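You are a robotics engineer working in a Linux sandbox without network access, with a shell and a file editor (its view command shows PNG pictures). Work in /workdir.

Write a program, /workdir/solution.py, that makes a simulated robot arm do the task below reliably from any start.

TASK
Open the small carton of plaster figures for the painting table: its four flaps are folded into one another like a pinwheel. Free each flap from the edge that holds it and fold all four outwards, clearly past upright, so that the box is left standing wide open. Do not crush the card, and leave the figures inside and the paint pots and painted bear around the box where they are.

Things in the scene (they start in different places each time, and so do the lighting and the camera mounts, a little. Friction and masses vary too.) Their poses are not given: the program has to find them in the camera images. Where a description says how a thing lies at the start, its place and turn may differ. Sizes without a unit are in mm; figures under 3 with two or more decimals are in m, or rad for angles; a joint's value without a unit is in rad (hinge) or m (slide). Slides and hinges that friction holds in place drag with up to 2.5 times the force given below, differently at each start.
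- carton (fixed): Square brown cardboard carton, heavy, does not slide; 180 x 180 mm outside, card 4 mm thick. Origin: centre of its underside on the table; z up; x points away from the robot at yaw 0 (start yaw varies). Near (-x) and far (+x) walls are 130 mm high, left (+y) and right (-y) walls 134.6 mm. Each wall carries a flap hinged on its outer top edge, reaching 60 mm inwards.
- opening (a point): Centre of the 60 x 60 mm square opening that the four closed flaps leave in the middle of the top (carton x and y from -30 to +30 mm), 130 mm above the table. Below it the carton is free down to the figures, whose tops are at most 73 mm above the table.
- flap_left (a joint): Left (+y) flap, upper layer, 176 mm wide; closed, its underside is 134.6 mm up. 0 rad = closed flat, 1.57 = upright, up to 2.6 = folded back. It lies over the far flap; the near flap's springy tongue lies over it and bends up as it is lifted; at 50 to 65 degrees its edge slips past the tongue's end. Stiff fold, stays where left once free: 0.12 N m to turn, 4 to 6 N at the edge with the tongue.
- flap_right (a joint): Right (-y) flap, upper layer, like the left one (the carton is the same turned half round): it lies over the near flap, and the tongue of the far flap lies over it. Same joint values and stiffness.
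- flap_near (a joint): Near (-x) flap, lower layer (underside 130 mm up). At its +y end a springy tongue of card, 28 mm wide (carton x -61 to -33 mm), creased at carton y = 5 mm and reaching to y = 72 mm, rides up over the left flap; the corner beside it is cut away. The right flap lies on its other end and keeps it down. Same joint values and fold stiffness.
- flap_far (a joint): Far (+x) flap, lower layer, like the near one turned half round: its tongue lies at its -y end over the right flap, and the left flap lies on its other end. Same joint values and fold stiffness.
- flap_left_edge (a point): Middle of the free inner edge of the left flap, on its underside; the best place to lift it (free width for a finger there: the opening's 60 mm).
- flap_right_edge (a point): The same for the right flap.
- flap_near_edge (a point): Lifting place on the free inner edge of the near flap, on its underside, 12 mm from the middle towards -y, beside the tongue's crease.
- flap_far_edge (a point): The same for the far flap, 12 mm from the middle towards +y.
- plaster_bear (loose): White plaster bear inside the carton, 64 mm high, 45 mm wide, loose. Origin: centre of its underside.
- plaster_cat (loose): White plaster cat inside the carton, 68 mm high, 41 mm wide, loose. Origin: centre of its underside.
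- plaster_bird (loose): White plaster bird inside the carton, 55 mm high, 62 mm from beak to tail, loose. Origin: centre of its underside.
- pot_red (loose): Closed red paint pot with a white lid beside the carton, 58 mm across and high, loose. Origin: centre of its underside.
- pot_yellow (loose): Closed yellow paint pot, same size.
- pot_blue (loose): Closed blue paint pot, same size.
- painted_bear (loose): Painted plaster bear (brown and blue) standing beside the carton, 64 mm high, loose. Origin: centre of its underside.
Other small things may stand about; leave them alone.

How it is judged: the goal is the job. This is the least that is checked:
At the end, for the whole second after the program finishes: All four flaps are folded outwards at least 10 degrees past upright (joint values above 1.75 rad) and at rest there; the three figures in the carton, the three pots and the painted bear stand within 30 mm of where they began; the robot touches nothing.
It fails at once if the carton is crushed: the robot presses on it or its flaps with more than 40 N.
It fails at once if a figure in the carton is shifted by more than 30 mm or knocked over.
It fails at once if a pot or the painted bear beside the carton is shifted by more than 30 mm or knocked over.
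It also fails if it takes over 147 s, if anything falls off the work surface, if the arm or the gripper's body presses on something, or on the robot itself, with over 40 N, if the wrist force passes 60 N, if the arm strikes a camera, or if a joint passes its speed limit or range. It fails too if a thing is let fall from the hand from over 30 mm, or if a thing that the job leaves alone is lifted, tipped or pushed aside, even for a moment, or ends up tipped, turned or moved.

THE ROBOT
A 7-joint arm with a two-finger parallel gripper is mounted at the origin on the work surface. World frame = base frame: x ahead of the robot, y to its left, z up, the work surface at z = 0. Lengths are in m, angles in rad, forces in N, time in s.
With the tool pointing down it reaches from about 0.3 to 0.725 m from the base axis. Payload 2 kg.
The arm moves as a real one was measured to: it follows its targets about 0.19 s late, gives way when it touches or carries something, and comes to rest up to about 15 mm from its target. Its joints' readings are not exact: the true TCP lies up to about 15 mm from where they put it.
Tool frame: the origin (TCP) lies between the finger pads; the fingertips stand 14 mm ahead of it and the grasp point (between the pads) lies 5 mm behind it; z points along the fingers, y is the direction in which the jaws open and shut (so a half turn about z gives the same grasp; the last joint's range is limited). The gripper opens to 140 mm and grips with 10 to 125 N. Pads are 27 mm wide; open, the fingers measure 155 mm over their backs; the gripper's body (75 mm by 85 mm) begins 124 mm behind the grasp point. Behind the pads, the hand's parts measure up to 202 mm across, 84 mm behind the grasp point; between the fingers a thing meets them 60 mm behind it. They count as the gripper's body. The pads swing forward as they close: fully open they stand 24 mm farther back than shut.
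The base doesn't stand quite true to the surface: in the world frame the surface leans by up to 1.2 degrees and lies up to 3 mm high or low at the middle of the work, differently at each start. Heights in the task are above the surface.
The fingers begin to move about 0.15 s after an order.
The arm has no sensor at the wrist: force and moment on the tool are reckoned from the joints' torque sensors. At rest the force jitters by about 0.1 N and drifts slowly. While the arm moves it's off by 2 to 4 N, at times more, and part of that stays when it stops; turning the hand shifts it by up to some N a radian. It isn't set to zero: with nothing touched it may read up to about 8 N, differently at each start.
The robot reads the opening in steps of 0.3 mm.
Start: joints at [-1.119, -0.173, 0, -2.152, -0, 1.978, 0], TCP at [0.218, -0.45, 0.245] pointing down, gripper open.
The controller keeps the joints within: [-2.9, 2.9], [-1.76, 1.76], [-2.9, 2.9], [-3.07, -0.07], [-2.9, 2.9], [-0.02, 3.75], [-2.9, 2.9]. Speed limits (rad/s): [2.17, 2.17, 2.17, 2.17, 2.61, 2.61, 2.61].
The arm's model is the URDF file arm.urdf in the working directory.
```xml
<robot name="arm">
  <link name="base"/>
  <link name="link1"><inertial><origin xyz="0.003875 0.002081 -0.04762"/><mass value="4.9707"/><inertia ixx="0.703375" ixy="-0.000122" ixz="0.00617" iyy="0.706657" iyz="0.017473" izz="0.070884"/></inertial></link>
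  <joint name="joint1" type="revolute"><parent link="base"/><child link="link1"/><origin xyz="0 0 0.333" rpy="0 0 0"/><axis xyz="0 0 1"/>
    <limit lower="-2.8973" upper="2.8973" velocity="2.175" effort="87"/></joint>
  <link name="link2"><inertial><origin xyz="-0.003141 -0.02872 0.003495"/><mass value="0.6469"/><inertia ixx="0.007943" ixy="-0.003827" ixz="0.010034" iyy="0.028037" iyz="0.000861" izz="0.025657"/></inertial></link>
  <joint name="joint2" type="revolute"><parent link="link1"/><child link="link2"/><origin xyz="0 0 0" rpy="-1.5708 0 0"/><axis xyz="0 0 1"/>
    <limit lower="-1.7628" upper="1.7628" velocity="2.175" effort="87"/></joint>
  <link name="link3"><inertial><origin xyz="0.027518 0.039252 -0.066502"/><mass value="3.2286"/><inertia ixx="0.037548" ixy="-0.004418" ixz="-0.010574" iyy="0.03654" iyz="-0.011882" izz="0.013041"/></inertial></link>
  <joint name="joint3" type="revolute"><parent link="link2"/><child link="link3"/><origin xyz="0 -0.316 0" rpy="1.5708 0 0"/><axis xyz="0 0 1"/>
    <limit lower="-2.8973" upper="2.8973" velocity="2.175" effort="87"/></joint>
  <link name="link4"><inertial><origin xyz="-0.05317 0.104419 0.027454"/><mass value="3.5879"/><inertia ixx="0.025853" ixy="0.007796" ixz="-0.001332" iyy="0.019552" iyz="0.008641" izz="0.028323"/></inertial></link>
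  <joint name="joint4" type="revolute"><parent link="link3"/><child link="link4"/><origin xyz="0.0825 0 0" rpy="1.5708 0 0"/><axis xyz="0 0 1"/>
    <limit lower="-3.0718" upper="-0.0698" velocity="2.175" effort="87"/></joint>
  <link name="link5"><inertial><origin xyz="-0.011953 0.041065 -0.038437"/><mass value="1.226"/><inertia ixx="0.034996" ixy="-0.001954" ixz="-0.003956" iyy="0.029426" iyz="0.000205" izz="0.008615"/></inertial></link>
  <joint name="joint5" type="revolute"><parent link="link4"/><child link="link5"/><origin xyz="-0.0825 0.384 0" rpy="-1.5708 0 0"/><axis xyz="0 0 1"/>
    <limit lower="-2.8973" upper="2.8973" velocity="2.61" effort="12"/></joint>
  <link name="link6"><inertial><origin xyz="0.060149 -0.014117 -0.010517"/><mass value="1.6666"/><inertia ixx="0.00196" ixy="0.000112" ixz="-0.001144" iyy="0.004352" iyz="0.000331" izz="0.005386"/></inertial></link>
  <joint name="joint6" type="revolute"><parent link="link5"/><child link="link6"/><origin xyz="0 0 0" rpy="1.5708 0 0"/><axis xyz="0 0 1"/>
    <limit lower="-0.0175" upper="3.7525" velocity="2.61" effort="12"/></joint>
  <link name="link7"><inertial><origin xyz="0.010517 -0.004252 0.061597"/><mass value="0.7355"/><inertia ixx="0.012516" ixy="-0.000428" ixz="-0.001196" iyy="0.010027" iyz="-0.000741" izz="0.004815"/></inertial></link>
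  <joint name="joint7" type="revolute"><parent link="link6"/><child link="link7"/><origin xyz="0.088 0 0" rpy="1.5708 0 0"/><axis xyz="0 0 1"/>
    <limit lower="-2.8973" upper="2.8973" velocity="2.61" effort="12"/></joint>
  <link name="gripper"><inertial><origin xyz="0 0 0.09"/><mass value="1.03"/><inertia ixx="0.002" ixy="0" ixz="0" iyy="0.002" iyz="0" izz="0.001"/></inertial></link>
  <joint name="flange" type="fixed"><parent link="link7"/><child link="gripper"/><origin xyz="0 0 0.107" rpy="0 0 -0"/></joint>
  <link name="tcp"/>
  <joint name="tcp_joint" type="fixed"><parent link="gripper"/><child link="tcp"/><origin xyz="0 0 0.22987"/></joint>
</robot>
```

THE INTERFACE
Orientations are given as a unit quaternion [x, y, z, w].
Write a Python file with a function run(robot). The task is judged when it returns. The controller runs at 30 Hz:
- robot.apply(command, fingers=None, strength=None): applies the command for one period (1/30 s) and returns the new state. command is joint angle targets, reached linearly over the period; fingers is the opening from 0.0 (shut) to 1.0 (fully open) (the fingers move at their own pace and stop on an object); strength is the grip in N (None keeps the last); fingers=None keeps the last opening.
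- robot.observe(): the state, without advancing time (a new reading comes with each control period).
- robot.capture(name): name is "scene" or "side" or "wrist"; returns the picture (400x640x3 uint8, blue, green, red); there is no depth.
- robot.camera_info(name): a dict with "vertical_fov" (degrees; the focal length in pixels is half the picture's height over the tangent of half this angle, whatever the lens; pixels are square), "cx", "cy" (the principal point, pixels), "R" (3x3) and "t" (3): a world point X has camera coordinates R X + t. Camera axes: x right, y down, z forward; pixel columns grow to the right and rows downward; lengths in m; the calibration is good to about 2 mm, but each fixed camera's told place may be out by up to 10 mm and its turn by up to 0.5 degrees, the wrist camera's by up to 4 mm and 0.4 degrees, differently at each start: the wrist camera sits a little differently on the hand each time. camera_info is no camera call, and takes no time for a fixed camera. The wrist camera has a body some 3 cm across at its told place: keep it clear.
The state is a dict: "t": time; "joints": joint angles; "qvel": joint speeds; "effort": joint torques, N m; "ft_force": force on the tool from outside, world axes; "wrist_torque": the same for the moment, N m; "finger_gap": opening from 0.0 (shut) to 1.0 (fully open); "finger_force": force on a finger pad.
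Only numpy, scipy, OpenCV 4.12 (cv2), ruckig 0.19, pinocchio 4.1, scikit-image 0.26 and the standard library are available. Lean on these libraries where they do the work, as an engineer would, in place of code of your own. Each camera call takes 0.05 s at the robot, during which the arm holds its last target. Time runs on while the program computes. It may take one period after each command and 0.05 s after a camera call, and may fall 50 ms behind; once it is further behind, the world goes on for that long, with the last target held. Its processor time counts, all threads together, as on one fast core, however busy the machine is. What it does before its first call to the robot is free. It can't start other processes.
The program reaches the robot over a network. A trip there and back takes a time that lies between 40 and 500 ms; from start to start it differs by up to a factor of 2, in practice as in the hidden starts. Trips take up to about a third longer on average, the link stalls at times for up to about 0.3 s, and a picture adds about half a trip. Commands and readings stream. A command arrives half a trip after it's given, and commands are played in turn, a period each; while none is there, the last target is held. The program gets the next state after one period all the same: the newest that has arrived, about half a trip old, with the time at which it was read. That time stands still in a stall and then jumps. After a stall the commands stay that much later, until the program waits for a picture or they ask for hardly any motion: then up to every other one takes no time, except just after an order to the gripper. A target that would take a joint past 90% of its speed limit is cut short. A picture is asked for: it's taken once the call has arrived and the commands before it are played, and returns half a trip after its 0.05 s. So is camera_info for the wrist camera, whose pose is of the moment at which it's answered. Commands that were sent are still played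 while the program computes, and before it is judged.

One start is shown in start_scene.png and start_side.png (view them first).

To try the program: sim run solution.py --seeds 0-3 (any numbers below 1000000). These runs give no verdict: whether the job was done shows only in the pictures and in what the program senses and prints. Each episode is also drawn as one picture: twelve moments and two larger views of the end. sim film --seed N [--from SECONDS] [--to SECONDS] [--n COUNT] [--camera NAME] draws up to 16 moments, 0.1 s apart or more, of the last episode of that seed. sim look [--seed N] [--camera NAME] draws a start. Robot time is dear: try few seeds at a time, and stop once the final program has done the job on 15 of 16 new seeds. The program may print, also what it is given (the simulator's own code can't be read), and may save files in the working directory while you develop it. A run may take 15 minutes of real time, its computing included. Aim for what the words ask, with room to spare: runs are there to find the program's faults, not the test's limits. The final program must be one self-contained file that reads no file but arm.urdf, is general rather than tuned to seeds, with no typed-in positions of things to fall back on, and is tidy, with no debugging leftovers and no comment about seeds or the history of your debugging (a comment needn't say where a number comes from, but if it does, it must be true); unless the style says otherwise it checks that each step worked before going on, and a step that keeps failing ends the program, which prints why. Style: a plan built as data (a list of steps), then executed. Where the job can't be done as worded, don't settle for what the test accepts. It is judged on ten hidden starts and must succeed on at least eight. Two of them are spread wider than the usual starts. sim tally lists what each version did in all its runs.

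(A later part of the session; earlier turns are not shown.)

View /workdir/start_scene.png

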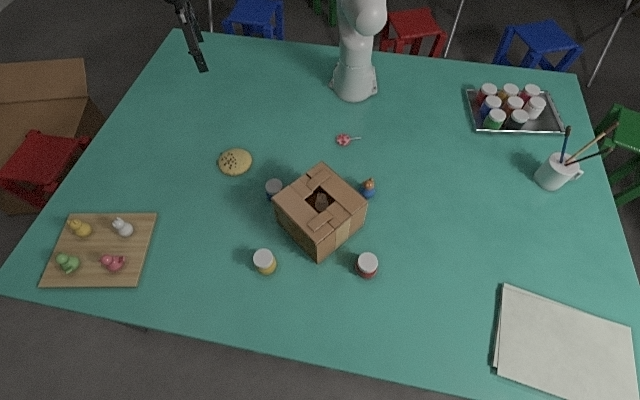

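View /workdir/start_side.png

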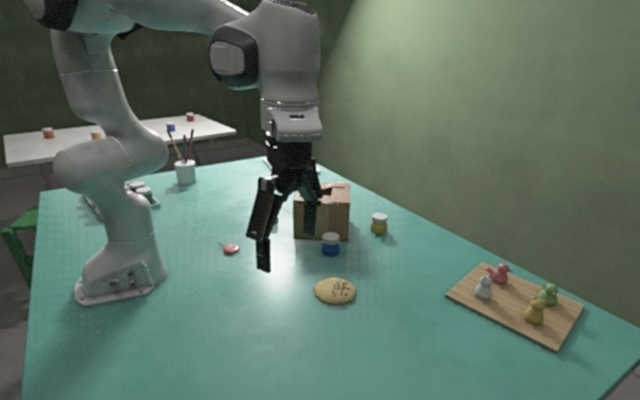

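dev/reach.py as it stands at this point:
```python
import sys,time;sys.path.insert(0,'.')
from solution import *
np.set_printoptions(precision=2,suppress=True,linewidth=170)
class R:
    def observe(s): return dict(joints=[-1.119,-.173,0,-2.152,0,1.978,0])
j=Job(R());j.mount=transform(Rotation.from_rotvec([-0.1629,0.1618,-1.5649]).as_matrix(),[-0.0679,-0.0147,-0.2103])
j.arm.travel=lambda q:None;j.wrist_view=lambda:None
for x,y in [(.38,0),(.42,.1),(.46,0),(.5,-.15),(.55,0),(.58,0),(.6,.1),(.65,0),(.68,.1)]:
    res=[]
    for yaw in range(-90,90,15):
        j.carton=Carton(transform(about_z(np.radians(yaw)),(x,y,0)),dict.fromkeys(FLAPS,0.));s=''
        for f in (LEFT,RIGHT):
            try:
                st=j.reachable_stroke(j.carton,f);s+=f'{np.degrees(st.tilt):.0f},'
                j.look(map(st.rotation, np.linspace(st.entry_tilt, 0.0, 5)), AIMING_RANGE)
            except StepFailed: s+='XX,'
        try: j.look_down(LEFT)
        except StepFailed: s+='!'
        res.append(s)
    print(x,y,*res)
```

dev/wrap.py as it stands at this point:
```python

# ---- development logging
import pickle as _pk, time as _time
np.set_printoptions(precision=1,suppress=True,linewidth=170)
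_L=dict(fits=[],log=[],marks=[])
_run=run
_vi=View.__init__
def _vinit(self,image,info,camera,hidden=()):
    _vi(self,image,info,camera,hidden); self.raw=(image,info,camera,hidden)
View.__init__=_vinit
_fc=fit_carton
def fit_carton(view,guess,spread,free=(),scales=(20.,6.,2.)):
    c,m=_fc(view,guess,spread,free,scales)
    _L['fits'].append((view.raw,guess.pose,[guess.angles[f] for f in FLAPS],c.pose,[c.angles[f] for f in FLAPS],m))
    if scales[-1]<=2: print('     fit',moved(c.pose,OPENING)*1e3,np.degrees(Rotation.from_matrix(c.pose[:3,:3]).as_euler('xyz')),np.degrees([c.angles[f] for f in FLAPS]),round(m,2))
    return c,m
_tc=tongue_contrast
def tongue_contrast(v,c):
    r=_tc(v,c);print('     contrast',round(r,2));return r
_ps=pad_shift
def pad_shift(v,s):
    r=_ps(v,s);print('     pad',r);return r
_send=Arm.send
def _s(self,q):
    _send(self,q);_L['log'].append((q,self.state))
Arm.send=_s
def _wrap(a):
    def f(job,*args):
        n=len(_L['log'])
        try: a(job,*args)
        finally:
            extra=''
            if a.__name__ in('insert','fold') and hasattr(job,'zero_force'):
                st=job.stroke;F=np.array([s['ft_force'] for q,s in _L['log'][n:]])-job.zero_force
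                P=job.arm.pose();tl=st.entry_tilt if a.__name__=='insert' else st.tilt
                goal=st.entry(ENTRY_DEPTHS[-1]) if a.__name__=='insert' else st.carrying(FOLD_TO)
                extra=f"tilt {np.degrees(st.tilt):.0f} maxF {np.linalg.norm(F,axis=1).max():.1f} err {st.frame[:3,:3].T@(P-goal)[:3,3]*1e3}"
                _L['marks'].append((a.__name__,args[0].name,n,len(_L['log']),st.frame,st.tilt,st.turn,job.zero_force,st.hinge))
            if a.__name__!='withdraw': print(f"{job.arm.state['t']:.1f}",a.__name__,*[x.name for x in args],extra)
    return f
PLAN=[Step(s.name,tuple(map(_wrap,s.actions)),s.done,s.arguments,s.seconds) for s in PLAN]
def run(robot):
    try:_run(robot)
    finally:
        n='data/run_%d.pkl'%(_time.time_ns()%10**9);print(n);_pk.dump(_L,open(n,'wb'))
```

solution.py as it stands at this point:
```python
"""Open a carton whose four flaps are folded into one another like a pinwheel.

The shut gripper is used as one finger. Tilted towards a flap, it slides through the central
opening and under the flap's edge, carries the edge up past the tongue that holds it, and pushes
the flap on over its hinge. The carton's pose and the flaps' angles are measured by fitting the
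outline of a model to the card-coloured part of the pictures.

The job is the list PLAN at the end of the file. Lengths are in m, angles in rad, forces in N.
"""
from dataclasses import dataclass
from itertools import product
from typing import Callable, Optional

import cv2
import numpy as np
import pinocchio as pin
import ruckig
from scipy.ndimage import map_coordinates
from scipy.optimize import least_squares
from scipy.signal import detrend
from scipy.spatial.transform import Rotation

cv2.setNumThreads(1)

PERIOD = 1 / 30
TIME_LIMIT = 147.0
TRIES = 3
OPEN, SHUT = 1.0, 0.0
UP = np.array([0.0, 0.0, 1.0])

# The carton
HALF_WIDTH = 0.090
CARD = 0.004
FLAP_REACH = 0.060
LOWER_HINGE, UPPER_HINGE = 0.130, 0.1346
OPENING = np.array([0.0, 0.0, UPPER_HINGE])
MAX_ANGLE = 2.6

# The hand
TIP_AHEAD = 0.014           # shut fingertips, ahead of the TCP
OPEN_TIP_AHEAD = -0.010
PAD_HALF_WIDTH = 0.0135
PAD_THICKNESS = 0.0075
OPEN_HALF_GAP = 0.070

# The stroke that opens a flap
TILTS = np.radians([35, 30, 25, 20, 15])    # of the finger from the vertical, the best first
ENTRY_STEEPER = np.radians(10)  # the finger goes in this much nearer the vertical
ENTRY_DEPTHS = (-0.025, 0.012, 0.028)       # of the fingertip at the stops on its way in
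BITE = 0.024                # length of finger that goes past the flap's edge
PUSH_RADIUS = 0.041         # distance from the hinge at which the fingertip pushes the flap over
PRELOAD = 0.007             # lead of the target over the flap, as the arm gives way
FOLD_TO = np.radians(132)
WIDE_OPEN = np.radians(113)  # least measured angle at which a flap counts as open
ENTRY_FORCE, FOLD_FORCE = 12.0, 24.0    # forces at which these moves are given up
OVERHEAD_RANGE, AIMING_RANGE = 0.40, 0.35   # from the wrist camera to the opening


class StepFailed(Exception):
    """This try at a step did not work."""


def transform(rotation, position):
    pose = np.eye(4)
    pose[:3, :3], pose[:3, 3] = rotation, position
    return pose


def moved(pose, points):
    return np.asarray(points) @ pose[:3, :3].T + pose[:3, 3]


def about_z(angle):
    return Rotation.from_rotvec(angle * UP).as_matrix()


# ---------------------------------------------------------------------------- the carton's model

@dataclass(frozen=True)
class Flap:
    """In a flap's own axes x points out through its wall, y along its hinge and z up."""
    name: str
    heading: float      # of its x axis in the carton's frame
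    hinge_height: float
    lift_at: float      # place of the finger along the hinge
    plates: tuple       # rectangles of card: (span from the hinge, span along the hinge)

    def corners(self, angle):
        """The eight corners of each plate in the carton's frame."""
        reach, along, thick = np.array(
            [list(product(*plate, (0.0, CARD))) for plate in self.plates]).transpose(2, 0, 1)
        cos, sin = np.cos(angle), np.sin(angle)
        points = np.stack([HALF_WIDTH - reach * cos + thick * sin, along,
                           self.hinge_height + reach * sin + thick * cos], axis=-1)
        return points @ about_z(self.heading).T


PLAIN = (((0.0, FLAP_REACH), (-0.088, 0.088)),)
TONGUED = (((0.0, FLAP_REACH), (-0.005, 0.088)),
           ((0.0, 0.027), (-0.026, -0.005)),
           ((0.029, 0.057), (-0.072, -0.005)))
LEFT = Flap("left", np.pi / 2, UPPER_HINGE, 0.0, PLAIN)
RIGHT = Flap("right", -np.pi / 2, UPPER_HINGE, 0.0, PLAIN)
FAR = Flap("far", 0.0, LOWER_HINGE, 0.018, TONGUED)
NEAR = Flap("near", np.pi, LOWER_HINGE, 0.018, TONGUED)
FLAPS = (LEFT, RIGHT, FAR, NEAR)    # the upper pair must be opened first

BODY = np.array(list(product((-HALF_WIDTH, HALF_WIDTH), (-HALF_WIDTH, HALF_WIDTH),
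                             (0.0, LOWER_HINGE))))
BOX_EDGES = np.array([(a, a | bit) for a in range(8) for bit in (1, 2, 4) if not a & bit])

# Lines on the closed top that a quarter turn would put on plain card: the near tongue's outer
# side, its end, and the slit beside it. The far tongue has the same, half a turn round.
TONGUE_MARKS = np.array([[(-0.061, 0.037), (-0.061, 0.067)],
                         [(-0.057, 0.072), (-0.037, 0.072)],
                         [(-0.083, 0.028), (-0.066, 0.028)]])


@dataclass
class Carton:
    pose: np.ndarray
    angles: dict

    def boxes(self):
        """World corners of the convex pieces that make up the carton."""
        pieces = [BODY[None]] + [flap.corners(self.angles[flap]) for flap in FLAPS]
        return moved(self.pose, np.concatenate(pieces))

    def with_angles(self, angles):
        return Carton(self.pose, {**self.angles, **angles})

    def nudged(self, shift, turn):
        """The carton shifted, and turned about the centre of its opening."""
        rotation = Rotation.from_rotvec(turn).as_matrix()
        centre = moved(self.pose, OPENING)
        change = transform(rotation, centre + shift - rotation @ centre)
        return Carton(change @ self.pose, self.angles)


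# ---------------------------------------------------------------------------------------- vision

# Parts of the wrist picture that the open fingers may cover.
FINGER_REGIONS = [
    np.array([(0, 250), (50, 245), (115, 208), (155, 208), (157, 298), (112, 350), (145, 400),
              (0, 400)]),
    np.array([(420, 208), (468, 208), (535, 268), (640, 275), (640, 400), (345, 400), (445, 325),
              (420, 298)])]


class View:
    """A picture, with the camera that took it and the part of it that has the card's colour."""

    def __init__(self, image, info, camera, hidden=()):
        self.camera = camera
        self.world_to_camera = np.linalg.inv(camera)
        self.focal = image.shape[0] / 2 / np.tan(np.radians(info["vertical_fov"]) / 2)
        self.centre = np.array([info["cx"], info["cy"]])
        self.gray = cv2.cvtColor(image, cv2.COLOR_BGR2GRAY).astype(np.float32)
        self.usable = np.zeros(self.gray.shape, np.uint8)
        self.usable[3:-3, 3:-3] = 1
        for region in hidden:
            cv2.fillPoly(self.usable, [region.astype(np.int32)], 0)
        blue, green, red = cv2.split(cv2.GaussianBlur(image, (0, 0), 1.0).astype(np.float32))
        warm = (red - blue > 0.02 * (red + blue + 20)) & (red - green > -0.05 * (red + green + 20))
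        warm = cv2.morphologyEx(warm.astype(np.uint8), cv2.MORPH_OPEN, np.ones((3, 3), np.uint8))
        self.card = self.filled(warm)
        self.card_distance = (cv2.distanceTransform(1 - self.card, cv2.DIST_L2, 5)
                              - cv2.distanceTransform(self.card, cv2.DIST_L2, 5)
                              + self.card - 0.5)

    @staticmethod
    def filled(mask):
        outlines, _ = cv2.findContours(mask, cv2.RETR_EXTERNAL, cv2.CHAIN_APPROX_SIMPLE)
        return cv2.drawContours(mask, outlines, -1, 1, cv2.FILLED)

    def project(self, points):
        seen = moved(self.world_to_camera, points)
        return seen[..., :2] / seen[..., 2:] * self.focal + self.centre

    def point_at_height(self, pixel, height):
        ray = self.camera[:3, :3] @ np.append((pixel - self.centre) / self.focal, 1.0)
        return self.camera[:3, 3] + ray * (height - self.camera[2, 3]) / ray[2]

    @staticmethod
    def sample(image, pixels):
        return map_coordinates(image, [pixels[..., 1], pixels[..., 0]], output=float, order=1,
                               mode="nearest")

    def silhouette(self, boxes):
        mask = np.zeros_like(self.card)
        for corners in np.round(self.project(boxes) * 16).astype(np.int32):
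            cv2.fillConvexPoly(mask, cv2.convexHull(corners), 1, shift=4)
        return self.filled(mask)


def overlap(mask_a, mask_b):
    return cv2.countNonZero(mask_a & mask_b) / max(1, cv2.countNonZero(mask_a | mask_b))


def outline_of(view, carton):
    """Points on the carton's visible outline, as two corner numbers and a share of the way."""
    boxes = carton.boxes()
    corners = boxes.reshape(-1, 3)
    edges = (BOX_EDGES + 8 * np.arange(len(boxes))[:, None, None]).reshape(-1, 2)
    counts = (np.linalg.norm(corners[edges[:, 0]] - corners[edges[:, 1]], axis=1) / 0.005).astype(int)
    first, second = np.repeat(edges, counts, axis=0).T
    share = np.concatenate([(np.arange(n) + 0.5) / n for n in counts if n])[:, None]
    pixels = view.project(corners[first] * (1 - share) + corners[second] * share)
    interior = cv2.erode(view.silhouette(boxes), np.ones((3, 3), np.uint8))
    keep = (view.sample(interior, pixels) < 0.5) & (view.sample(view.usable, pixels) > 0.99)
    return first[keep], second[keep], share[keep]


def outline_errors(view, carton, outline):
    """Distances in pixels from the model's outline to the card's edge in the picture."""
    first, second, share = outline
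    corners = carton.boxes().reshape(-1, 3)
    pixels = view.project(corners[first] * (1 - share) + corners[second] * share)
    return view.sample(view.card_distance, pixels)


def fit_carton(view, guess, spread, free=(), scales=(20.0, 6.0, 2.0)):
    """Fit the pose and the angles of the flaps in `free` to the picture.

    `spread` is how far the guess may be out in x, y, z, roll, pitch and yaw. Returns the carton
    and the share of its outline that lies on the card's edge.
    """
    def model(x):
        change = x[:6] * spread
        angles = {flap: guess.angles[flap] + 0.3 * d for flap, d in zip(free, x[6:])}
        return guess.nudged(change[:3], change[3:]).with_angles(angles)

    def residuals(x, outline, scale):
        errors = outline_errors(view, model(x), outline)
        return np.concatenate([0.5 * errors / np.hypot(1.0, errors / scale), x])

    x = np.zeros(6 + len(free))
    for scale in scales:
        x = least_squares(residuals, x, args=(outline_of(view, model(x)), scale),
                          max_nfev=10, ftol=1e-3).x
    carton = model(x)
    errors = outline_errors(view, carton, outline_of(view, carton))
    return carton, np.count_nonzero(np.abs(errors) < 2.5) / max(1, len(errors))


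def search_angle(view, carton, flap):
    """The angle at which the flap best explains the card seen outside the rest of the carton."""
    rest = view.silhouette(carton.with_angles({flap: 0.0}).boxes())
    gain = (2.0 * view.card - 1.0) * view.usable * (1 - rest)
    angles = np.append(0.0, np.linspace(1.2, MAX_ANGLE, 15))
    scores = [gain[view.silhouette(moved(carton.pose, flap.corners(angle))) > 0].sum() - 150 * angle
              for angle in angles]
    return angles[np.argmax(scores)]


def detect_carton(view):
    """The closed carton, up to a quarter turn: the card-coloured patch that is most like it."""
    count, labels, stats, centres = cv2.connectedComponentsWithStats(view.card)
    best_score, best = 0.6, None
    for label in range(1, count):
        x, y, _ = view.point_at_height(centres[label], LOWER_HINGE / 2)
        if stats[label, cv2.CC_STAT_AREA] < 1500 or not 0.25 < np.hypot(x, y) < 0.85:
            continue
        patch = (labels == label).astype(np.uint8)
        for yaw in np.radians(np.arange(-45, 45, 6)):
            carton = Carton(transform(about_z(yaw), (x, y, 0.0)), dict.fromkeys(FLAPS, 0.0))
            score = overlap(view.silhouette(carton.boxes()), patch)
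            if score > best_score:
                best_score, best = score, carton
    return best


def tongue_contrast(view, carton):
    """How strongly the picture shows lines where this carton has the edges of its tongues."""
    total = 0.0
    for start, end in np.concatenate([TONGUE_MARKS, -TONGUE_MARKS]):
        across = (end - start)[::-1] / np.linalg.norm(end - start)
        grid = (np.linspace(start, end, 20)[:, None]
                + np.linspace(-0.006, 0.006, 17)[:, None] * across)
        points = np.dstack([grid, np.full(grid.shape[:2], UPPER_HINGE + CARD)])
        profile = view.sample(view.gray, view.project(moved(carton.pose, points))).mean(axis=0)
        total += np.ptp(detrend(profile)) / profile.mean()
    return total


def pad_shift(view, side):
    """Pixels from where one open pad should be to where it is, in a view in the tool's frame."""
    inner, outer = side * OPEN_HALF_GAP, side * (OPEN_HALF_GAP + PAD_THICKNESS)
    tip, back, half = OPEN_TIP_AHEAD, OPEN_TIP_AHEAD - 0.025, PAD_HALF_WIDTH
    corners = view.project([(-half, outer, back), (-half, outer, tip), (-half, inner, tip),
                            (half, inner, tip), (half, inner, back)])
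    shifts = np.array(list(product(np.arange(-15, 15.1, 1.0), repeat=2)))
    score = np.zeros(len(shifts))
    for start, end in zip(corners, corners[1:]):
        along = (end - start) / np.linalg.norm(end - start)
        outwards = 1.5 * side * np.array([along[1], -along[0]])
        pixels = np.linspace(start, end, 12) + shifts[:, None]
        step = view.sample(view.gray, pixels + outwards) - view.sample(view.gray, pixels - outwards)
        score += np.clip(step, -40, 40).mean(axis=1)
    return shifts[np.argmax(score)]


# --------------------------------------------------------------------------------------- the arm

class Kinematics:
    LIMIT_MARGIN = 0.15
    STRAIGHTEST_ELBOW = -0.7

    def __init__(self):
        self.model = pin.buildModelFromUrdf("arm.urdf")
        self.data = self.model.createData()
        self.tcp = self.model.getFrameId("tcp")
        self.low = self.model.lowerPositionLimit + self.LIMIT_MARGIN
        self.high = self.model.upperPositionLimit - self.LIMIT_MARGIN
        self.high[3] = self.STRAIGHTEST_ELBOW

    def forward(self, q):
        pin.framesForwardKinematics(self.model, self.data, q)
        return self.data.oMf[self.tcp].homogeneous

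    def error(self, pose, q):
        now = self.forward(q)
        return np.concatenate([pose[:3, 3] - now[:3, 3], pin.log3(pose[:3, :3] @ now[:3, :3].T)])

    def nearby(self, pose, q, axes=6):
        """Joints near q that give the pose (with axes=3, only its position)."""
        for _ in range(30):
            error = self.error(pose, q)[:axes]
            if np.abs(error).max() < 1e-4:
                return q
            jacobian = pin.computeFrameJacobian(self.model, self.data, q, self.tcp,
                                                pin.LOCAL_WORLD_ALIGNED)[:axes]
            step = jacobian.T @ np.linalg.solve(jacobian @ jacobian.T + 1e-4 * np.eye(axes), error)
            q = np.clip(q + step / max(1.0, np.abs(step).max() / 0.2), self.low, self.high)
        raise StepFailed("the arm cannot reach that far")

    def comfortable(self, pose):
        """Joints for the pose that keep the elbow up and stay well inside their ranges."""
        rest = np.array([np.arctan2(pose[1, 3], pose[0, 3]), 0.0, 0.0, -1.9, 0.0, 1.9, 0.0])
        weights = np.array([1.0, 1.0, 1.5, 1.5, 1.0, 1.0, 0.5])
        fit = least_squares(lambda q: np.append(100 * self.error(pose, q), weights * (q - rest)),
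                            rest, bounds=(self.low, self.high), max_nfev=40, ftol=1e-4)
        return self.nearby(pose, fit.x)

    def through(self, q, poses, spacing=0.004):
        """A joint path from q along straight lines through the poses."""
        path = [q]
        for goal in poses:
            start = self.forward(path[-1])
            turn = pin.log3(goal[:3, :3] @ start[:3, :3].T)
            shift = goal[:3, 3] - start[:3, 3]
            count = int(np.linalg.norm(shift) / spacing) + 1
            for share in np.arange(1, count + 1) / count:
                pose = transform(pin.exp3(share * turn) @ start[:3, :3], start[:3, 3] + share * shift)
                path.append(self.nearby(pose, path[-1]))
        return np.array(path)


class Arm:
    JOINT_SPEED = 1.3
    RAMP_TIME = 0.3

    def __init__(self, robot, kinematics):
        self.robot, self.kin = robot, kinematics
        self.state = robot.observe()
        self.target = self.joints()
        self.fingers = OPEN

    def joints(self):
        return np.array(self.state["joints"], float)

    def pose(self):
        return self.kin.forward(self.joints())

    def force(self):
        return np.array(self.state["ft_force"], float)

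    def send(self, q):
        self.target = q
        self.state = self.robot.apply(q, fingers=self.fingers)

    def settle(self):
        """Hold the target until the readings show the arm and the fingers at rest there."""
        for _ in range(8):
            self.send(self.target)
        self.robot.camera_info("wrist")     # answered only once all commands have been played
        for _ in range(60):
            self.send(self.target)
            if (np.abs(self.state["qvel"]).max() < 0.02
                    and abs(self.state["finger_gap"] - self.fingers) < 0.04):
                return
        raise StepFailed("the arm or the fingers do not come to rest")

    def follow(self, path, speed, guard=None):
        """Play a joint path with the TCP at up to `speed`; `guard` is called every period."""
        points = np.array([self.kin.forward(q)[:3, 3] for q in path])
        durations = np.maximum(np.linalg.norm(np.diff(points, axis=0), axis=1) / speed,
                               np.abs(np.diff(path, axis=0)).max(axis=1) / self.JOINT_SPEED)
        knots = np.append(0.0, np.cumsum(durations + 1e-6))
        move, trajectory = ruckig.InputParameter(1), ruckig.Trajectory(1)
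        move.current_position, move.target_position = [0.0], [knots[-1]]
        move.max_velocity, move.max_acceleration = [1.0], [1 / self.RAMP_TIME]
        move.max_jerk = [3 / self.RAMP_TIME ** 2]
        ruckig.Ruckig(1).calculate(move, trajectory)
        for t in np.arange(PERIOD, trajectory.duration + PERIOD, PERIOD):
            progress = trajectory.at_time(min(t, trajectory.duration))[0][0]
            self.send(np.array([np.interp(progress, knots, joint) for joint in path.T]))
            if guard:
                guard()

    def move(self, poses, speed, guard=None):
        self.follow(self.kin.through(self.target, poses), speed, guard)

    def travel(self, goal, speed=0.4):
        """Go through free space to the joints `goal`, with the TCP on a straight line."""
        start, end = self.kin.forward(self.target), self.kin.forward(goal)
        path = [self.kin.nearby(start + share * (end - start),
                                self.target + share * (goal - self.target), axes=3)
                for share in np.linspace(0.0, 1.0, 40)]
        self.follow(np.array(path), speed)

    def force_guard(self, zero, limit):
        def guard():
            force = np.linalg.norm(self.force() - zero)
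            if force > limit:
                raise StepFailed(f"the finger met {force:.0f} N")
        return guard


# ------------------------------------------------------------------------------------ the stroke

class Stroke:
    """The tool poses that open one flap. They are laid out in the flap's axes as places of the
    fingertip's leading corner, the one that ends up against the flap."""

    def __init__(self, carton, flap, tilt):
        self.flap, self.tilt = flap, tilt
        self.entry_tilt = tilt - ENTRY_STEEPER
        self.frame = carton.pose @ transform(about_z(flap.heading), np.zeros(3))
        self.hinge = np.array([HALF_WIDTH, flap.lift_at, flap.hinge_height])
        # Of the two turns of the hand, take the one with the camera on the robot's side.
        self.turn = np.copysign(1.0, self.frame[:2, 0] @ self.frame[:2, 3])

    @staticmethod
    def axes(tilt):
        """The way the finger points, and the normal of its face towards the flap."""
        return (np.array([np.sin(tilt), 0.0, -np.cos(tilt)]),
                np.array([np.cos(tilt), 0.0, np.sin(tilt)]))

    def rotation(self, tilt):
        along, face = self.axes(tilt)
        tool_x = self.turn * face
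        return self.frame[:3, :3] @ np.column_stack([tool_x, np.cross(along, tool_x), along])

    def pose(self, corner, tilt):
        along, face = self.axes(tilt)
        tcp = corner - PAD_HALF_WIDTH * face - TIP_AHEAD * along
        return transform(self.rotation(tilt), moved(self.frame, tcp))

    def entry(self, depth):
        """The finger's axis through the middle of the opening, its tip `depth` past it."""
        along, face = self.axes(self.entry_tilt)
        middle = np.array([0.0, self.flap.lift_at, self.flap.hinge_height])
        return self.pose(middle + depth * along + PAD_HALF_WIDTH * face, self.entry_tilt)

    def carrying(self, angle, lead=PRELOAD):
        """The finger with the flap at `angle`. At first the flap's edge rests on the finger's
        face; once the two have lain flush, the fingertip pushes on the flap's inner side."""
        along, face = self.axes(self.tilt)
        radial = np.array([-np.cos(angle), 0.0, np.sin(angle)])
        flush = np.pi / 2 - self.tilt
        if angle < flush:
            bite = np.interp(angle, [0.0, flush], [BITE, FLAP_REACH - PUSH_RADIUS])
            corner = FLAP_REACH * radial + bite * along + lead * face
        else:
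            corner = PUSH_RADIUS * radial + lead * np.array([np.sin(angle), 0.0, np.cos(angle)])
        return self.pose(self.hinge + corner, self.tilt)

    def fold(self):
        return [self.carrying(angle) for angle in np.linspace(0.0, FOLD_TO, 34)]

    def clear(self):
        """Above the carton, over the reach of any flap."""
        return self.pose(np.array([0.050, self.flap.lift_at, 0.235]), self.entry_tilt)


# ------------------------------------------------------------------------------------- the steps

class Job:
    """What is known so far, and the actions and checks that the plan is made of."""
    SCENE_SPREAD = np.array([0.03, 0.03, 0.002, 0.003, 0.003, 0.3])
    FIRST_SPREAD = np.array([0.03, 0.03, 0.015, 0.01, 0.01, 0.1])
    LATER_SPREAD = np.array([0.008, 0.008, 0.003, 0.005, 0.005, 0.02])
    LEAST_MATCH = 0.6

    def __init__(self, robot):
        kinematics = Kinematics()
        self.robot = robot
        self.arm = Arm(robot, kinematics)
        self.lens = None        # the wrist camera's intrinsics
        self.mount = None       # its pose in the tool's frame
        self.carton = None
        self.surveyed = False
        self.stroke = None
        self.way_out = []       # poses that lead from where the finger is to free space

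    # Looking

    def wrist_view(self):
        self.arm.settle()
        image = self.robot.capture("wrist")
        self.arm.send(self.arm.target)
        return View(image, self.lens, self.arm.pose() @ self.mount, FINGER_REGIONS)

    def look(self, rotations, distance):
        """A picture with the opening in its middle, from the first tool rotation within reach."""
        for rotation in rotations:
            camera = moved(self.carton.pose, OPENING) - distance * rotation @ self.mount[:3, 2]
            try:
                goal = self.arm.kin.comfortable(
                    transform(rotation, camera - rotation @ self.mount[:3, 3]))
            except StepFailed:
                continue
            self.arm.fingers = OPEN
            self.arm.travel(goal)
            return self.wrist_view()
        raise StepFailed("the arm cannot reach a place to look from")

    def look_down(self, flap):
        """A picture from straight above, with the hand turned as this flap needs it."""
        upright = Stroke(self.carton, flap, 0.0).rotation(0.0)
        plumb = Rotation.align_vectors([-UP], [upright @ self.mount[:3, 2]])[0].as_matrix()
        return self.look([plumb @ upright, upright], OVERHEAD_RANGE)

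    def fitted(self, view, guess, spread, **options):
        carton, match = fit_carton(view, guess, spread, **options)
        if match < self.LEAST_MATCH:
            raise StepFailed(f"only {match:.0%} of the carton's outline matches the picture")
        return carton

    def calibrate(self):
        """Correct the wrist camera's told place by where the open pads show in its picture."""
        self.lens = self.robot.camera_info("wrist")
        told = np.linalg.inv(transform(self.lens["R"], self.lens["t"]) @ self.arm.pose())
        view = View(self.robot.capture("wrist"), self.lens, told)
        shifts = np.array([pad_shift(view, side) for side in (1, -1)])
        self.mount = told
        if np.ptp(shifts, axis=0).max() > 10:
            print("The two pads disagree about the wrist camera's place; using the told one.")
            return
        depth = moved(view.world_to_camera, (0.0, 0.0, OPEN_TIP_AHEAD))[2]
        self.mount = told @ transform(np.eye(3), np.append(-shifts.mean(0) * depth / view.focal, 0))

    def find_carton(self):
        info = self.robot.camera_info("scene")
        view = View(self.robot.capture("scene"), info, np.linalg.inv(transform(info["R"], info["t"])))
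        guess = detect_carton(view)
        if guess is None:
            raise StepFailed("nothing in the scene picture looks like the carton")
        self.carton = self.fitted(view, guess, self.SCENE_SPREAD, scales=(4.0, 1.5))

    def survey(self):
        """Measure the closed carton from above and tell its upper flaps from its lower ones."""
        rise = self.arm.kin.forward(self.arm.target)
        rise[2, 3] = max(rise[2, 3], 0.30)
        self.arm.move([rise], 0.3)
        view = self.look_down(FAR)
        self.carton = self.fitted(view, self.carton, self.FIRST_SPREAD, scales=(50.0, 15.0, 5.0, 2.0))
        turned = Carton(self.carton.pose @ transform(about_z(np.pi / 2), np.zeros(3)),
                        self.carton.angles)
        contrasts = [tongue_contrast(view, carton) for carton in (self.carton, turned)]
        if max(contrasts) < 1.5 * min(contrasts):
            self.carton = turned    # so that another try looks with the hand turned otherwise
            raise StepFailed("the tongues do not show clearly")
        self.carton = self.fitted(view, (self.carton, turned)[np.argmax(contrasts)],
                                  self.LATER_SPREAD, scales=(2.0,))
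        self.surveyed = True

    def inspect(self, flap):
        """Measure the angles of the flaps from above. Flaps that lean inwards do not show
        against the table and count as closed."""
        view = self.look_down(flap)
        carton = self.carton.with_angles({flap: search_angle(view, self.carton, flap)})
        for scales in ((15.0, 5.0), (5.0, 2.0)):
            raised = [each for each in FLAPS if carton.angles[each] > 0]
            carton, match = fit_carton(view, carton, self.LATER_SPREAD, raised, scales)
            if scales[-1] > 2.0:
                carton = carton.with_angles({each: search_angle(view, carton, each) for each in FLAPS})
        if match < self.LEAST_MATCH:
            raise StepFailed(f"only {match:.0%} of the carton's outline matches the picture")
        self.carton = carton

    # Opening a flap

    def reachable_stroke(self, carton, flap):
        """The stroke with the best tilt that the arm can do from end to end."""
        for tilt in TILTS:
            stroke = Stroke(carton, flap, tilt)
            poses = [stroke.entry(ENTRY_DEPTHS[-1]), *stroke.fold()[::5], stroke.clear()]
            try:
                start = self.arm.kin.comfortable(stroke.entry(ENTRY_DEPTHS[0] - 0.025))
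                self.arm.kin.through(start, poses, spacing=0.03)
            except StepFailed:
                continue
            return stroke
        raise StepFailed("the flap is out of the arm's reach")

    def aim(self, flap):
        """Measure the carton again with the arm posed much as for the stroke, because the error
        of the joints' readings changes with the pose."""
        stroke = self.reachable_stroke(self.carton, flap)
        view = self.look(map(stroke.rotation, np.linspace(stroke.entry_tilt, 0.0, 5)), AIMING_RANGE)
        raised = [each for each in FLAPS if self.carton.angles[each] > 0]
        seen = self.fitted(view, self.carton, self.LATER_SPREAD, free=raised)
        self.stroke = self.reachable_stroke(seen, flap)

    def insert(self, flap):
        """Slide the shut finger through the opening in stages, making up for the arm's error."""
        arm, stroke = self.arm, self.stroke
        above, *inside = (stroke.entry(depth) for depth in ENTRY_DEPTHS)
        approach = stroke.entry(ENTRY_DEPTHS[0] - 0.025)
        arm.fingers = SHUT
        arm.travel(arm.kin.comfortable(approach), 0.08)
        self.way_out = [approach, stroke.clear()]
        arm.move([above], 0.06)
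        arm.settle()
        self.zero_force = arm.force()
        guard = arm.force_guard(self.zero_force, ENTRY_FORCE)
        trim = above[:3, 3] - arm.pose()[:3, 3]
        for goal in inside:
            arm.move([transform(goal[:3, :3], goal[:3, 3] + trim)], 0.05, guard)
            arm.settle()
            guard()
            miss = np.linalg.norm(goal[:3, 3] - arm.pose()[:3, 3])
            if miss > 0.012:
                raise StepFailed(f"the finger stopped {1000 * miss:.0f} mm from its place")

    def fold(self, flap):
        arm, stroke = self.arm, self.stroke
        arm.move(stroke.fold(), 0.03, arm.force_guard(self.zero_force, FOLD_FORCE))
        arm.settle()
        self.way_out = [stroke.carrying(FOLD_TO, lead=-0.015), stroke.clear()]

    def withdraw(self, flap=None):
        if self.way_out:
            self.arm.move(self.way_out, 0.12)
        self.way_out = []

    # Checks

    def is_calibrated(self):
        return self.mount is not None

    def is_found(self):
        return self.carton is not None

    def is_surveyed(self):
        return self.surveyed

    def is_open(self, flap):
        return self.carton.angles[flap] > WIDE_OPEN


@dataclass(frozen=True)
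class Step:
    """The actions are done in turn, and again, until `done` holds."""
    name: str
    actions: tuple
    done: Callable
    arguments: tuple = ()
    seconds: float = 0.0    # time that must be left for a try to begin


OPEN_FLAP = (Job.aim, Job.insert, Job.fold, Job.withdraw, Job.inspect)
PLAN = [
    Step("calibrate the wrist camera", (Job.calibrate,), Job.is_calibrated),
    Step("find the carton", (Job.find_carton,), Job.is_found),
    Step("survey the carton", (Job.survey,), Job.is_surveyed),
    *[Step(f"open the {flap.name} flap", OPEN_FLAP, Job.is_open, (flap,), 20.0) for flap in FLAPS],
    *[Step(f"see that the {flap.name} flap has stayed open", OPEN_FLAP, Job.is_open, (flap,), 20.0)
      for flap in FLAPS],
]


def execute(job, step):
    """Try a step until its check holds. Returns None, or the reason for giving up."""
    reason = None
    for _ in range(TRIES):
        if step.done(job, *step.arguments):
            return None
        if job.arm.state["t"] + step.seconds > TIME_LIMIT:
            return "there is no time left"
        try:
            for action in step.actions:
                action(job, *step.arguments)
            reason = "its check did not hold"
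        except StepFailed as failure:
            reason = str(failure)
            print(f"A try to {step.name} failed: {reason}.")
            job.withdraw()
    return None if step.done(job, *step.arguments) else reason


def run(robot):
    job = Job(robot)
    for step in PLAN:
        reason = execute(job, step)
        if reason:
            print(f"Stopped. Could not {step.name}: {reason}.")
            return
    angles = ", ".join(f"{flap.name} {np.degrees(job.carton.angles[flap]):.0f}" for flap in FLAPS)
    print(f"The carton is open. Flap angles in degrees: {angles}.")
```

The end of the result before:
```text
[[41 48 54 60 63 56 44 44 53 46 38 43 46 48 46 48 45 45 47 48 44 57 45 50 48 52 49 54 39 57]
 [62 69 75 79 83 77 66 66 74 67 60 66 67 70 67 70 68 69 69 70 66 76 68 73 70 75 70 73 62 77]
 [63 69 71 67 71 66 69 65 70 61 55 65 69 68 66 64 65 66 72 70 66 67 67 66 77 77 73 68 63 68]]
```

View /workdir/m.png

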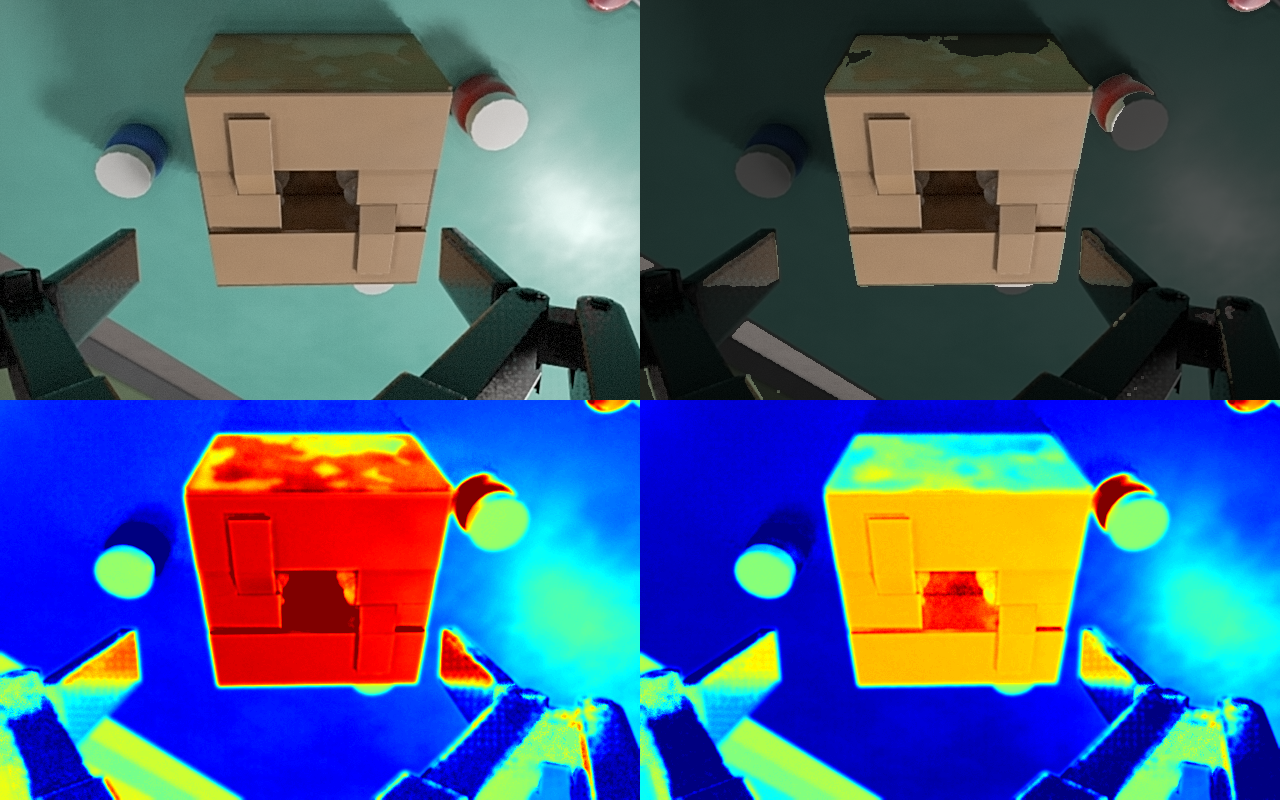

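```bash
cd /workdir; python3 - <<'E'
s=open('solution.py').read()
def rep(a,b):
    global s
    assert s.count(a)==1,a
    s=s.replace(a,b)
def between(a,b,new):
    global s
    i=s.index(a);j=s.index(b,i);s=s[:i]+new+s[j:]
rep("(red - blue > 0.02 * (red + blue + 20)) & (red - green > -0.05 * (red + green + 20))","(red - blue > 0.025 * (red + blue + 20)) & (red - green > -0.14 * (red + green + 20))")
between("PRELOAD = ","WIDE_OPEN",'''PRELOAD = 0.008             # the target lies this far beyond the flap before the lift begins
FREE_LEAD = 0.012           # lead of the target that only makes up for delay and joint friction
MAX_LEAD = 0.075            # lead at which the flap counts as stuck
FOLD_SPEED, CREEP_SPEED = 0.028, 0.009
FOLD_TO = np.radians(130)
''')
rep("PUSH_RADIUS = 0.041 ","PUSH_RADIUS = 0.040 ")
rep('''        self.turn = np.copysign(1.0, self.frame[:2, 0] @ self.frame[:2, 3])
''','''        self.turn = np.copysign(1.0, self.frame[:2, 0] @ self.frame[:2, 3])
        # The corner's track. At first the flap's edge rests on the finger's face; once the two
        # have lain flush, the corner itself pushes on the flap's inner side.
        self.flush = np.pi / 2 - tilt
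        self.angles = np.linspace(0.0, MAX_ANGLE, 300)
        radial = np.column_stack([-np.cos(self.angles), 0 * self.angles, np.sin(self.angles)])
        bite = np.interp(self.angles, [0.0, self.flush], [BITE, FLAP_REACH - PUSH_RADIUS])
        self.track = self.hinge + np.where(self.angles[:, None] < self.flush,
                                           FLAP_REACH * radial + np.outer(bite, self.axes(tilt)[0]),
                                           PUSH_RADIUS * radial)
        self.distances = np.append(0.0, np.linalg.norm(np.diff(self.track, axis=0), axis=1).cumsum())
        self.length = np.interp(FOLD_TO, self.angles, self.distances)
''')
between("    def carrying(","    def clear(",'''    def corner(self, pose):
        return moved(np.linalg.inv(self.frame) @ pose, (self.turn * PAD_HALF_WIDTH, 0.0, TIP_AHEAD))

    def progress(self, pose):
        """How far along the track the finger is."""
        return self.distances[np.argmin(np.linalg.norm(self.track - self.corner(pose), axis=1))]

    def pushing(self, progress, lead):
        """The target that drives the flap on from `progress`.

        The arm is a soft spring, so the lead sets the force. It is laid straight out in the
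        direction that turns the flap: laid along the curved track it would jam the flap against
        its hinge.
        """
        ahead = min(lead, FREE_LEAD)
        index = np.argmin(np.abs(self.distances - progress - ahead))
        angle = self.angles[index]
        along, face = self.axes(self.tilt)
        force = np.array([np.sin(angle), 0.0, np.cos(angle)])
        if angle < self.flush:
            force += 1.5 * face     # keeps the flap's edge from sliding off the finger
        give = force - 0.5 * (force @ along) * along    # the arm is stiffer along the finger
        stretch = (PRELOAD + lead - ahead) * give / np.linalg.norm(give)
        return self.pose(self.track[index] + stretch, self.tilt)

    def backed_off(self, pose):
        """The finger drawn back lengthwise from `pose`, free of the flap."""
        return self.pose(self.corner(pose) - 0.04 * self.axes(self.tilt)[0], self.entry_tilt)

''')
rep('''            poses = [stroke.entry(ENTRY_DEPTHS[-1]), *stroke.fold()[::5], stroke.clear()]
''','''            fold = [stroke.pushing(progress, lead) for lead in (0.0, MAX_LEAD)
                    for progress in np.linspace(0.0, stroke.length, 5)]
            poses = [stroke.entry(ENTRY_DEPTHS[-1]), *fold, stroke.clear()]
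''')
between("    def fold(self, flap)","    def withdraw(",'''    def fold(self, flap):
        """Lift the flap past whatever holds it and push it over, following the finger's readings."""
        arm, stroke = self.arm, self.stroke
        guard = arm.force_guard(self.zero_force, FOLD_FORCE)
        reached = ordered = 0.0
        try:
            arm.move([stroke.pushing(0.0, 0.0)], 0.04, guard)
            while (left := stroke.length - reached) > 0.003:
                reached += 0.25 * (stroke.progress(arm.pose()) - reached)
                ordered = max(ordered + PERIOD * np.clip(left, CREEP_SPEED, FOLD_SPEED), reached)
                if ordered - reached > MAX_LEAD:
                    raise StepFailed("the flap does not move on")
                arm.send(arm.kin.nearby(stroke.pushing(reached, ordered - reached), arm.target))
                guard()
        finally:
            self.way_out = [arm.pose(), stroke.backed_off(arm.pose()), stroke.clear()]

''')
between("    def inspect(self","    # Opening a flap",'''    def measure(self, view):
        """The carton's pose and its flaps' angles. A flap that leans inwards does not show
        against the table and counts as closed."""
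        carton = self.carton
        for scales in ((15.0, 5.0), (5.0, 2.0)):
            carton = carton.with_angles({flap: search_angle(view, carton, flap) for flap in FLAPS})
            raised = [flap for flap in FLAPS if carton.angles[flap] > 0]
            carton, match = fit_carton(view, carton, self.LATER_SPREAD, raised, scales)
        return self.trusted(carton, match)

    def inspect(self, flap):
        self.carton = self.measure(self.look_down(flap))

''')
between("    def fitted(self","    def calibrate(",'''    def trusted(self, carton, match):
        if match < self.LEAST_MATCH:
            raise StepFailed(f"only {match:.0%} of the carton's outline matches the picture")
        return carton

''')
rep("self.fitted(view, guess, self.SCENE_SPREAD, scales=(4.0, 1.5))","self.trusted(*fit_carton(view, guess, self.SCENE_SPREAD, scales=(4.0, 1.5)))")
rep("self.carton = self.fitted(view, self.carton, self.FIRST_SPREAD, scales=(50.0, 15.0, 5.0, 2.0))","self.carton = self.trusted(*fit_carton(view, self.carton, self.FIRST_SPREAD,\n                                               scales=(50.0, 15.0, 5.0, 2.0)))")
rep('''self.fitted(view, (self.carton, turned)[np.argmax(contrasts)],
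                                  self.LATER_SPREAD, scales=(2.0,))''','''self.trusted(*fit_carton(view, (self.carton, turned)[np.argmax(contrasts)],
                                               self.LATER_SPREAD, scales=(2.0,)))''')
rep('''        seen = self.fitted(view, self.carton, self.LATER_SPREAD, free=raised)
''','''        seen = self.trusted(*fit_carton(view, self.carton, self.LATER_SPREAD, raised))
''')
rep("guess.angles[flap] + 0.3 * d","guess.angles[flap] + 0.08 * d")
rep("np.linspace(1.2, MAX_ANGLE, 15))","np.linspace(1.1, MAX_ANGLE, 16))")
rep(".sum() - 150 * angle",".sum() - 80 * angle")
rep('''    seconds: float = 0.0    # time that must be left for a try to begin
''','''    recovery: tuple = ()    # actions that follow a failed try
    seconds: float = 0.0    # time that must be left for a try to begin
''')
between("OPEN_FLAP = ","def run(",'''def flap_step(name, flap):
    return Step(name, (Job.aim, Job.insert, Job.fold, Job.withdraw, Job.inspect), Job.is_open,
                (flap,), recovery=(Job.withdraw, Job.inspect), seconds=18.0)


PLAN = [
    Step("calibrate the wrist camera", (Job.calibrate,), Job.is_calibrated),
    Step("find the carton", (Job.find_carton,), Job.is_found),
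    Step("survey the carton", (Job.survey,), Job.is_surveyed),
    *[flap_step(f"open the {flap.name} flap", flap) for flap in FLAPS],
    *[flap_step(f"see that the {flap.name} flap has stayed open", flap) for flap in FLAPS],
]


def perform(job, step, actions):
    """Do the actions in turn. Returns None, or the reason why one of them failed."""
    try:
        for action in actions:
            action(job, *step.arguments)
    except StepFailed as failure:
        print(f"Trouble while trying to {step.name}: {failure}.")
        return str(failure)
    return None


def execute(job, step):
    """Try a step until its check holds. Returns None, or the reason for giving up."""
    reason = None
    for _ in range(TRIES):
        if step.done(job, *step.arguments):
            return None
        if job.arm.state["t"] + step.seconds > TIME_LIMIT:
            return "there is no time left"
        reason = perform(job, step, step.actions)
        if reason and perform(job, step, step.recovery) and job.way_out:
            return "the finger cannot be drawn back"
    return None if step.done(job, *step.arguments) else reason or "its check does not hold"


''')
rep("def withdraw(self, flap=None):","def withdraw(self, flap):")
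rep("Callable, Optional","Callable")
open('solution.py','w').write(s)
w=open('dev/wrap.py').read()
w=w.replace("st.carrying(FOLD_TO)","st.pushing(st.length,0)").replace("s.arguments,s.seconds","s.arguments,tuple(map(_wrap,s.recovery)),s.seconds")
w=w.replace("*1e3}\"\n","*1e3} corner {(st.corner(P)-st.hinge)*1e3}\"\n")
open('dev/wrap.py','w').write(w)
E
python3 dev/reach.py; cat solution.py dev/wrap.py > dev/try.py; sim run dev/try.py --seeds 0-1
```

```text
0.38 0 15,35, 15,35, 15,35, 20,35, 35,35, 35,35, 35,35, 35,35, 35,35, 35,20, 35,15, 35,15,
0.42 0.1 25,35, 20,35, 25,35, 30,35, 35,35, 35,35, 35,35, 35,35, 35,35, 35,35, 35,35, 35,30,
0.46 0 25,35, 30,35, 35,35, 35,35, 35,35, 35,35, 35,35, 35,35, 35,35, 35,35, 35,35, 35,30,
0.5 -0.15 35,35, 35,35, 35,35, 35,35, 35,35, 35,35, 35,35, 35,35, 35,35, 35,35, 35,35, 35,35,
0.55 0 35,35, 35,35, 35,35, 35,35, 35,35, 35,35, 35,35, 35,35, 35,35, 35,35, 35,35, 35,35,
0.58 0 35,35, 35,35, 35,35, 35,35, 35,35, 35,35, 35,35, 35,35, 35,35, 35,35, 35,35, 35,35,
0.6 0.1 35,30, 35,30, 35,30, 35,35, 35,35, 35,35, 35,35, 35,35, 35,35, 35,35, 35,35, 35,35,
0.65 0 35,25, 35,25, 35,25, 35,30, 35,35, 35,35, 35,35, 35,35, 35,35, 30,35, 25,35, 25,35,
0.68 0.1 35,20, 35,20, 35,20, 35,20, 35,25, 35,35, 35,35, 35,35, 35,35, 25,35, 20,35, 20,35,
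seed 0: ran (102.73 s, 0.3 s of it while the program computed)
  peaks (forces smoothed over 0.04 s; joint_speed as a share of its limit): {'wrist_N': 24.91, 'joint_speed': 0.56}
  printed:
         pad [-1. 10.]
         pad [5. 9.]
    0.0 calibrate 
         fit [529.2 -51.9 134. ] [  0.    0.  -38.5] [0. 0. 0. 0.] 0.89
    0.0 find_carton 
         fit [553.4 -66.5 139.7] [ -0.3  -0.3 -39.8] [0. 0. 0. 0.] 1.0
         contrast 3.37
         contrast 0.04
         fit [553.4 -66.4 139.8] [ -0.4  -0.4 -39.8] [0. 0. 0. 0.] 1.0
    5.3 survey 
         fit [552.8 -67.  137.6] [ -0.2  -0.4 -40. ] [0. 0. 0. 0.] 0.97
    8.8 aim left 
    15.0 insert left tilt 35 maxF 5.5 err [0.1 0.9 0.1] corner [-65.9   1.  -19.8]
    19.1 fold left tilt 35 maxF 18.4 err [-77.4   0.3 -29.8] corner [-44.8   0.3  -3.9]
    Trouble while trying to open the left flap: the flap does not move on.
         fit [557.2 -65.2 140.3] [ -0.2  -0.4 -39.6] [60.3  0.   0.   0. ] 1.0
    23.8 inspect left 
         fit [552.4 -66.5 138.9] [ -0.2  -0.5 -39.5] [59.6  0.   0.   0. ] 0.73
    26.4 aim left 
    32.6 insert left tilt 35 maxF 2.3 err [0.2 0.6 0.2] corner [-65.9   0.8 -19.7]
    39.0 fold left tilt 35 maxF 12.5 err [-7.5 -3.6  0.4] corner [25.2 -3.6 26.9]
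         fit [557.3 -64.8 140.9] [ -0.3  -0.6 -39.6] [145.4   0.    0.    0. ] 1.0
    43.1 inspect left 
         fit [556.8 -62.7 139.9] [ -0.3  -0.8 -39.4] [146.   0.   0.   0.] 1.0
    45.5 aim right 
    51.7 insert right tilt 35 maxF 4.2 err [-0.7 -1.7  0.5] corner [-66.7  -1.9 -19.2]
    58.2 fold right tilt 35 maxF 14.1 err [-6.9 -4.6  0.8] corner [25.8 -5.  26.9]
         fit [557.4 -64.7 140.8] [ -0.3  -1.1 -39.6] [147.5 148.1   0.    0. ] 0.97
    62.1 inspect right 
         fit [553.7 -54.6 145.1] [  0.1  -0.9 -39.6] [146.1 148.6   0.    0. ] 0.92
    65.5 aim far 
    71.8 insert far tilt 35 maxF 3.3 err [ 0.6 -0.4  1.4] corner [-65.5  -0.4 -18.6]
    77.7 fold far tilt 35 maxF 16.2 err [-4.7 -0.8  4.3] corner [28.1 -1.  31. ]
         fit [553.3 -67.2 140.7] [ -0.   -1.  -40.1] [145.2 142.9 146.5   0. ] 1.0
    82.2 inspect far 
         fit [551.4 -66.6 137.1] [  0.1  -1.  -40. ] [147.7 143.1 149.2   0. ] 0.96
    84.7 aim near 
    91.0 insert near tilt 35 maxF 4.1 err [-0.5  1.2 -0.6] corner [-66.4   1.5 -20.2]
    97.3 fold near tilt 35 maxF 8.7 err [-4.8  5.9  3.8] corner [28.   6.4 30.2]
         fit [553.  -67.2 140.8] [  0.1  -1.  -40.2] [143.7 143.9 147.9 152.4] 0.98
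    101.0 inspect near 
    The carton is open. Flap angles in degrees: left 144, right 144, far 148, near 152.
    data/run_964392158.pkl
seed 1: ran (105.97 s, 0.23 s of it while the program computed)
  peaks (forces smoothed over 0.04 s; joint_speed as a share of its limit): {'wrist_N': 34.24, 'joint_speed': 0.64}
  printed:
         pad [-8.  7.]
         pad [-4.  7.]
    0.0 calibrate 
         fit [576.8  37.3 133.1] [ 0.1 -0.  27.2] [0. 0. 0. 0.] 1.0
    0.0 find_carton 
         fit [586.7  27.7 135.8] [ 0.2 -0.1 26.9] [0. 0. 0. 0.] 1.0
         contrast 2.15
         contrast 0.03
         fit [586.7  27.7 135.8] [ 0.2 -0.1 26.9] [0. 0. 0. 0.] 1.0
    6.0 survey 
         fit [582.6  25.7 130.8] [ 0.1 -0.  26.4] [0. 0. 0. 0.] 1.0
    9.0 aim left 
    15.5 insert left tilt 35 maxF 3.3 err [-0.2  0.1  0.3] corner [-66.2   0.6 -19.5]
    21.6 fold left tilt 35 maxF 12.6 err [-1.5  3.5  5.5] corner [31.2  4.  32. ]
         fit [584.9  26.7 135.3] [ 0.1  0.1 26.5] [147.9   0.    0.    0. ] 1.0
    25.4 inspect left 
         fit [586.8  35.8 138.5] [ 0.2 -0.1 27.2] [151.1   0.    0.    0. ] 0.92
    28.1 aim right 
    34.4 insert right tilt 35 maxF 4.0 err [0.4 0.  0.4] corner [-65.6  -0.1 -19.5]
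    40.7 fold right tilt 35 maxF 17.6 err [-6.9  0.7  2.4] corner [25.9  0.7 28.9]
         fit [585.5  26.2 136.7] [ 0.1  0.1 26.6] [151.2 148.5   0.    0. ] 0.95
    44.9 inspect right 
         fit [585.   28.9 139.2] [-0.1  0.2 26.8] [150.7 148.8   0.    0. ] 0.89
    48.3 aim far 
    54.8 insert far tilt 35 maxF 4.4 err [-3.7  2.2 -0.3] corner [-69.8   2.2 -20.4]
    58.6 fold far tilt 35 maxF 21.7 err [-82.5   0.7 -41.1] corner [-49.9   0.8 -15.5]
    Trouble while trying to open the far flap: the flap does not move on.
         fit [587.2  27.5 137.4] [ 0.1 -0.  26.7] [148.2 146.3   0.    0. ] 1.0
    64.0 inspect far 
         fit [584.9  28.8 139.3] [-0.   0.1 26.8] [149.8 148.6   0.    0. ] 0.87
    67.1 aim far 
    73.7 insert far tilt 35 maxF 3.7 err [-3.5  2.1 -0.3] corner [-69.6   2.1 -20.4]
    80.0 fold far tilt 35 maxF 14.0 err [-11.6  -0.9  -5.3] corner [21.1 -0.7 20.9]
         fit [587.1  27.2 137.1] [ 0.2 -0.1 26.8] [152.  143.9 153.    0. ] 0.99
    84.8 inspect far 
         fit [585.7  28.3 135.9] [ 0.   0.  26.9] [153.5 144.4 154.2   0. ] 0.99
    87.4 aim near 
    93.9 insert near tilt 35 maxF 4.9 err [-0.4 -0.4 -0.7] corner [-66.4  -0.6 -20.3]
    100.3 fold near tilt 35 maxF 9.9 err [-5.4 -2.8  2.5] corner [27.2 -3.1 28.5]
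         fit [587.   28.2 137.9] [-0.1  0.1 26.6] [143.1 148.3 150.4 148.1] 0.95
    104.2 inspect near 
    The carton is open. Flap angles in degrees: left 143, right 148, far 150, near 148.
    data/run_161485636.pkl
seed 0 drawn, picture: /workdir/pics/film_5_0.png
seed 1 drawn, picture: /workdir/pics/film_5_1.png
2 run
```

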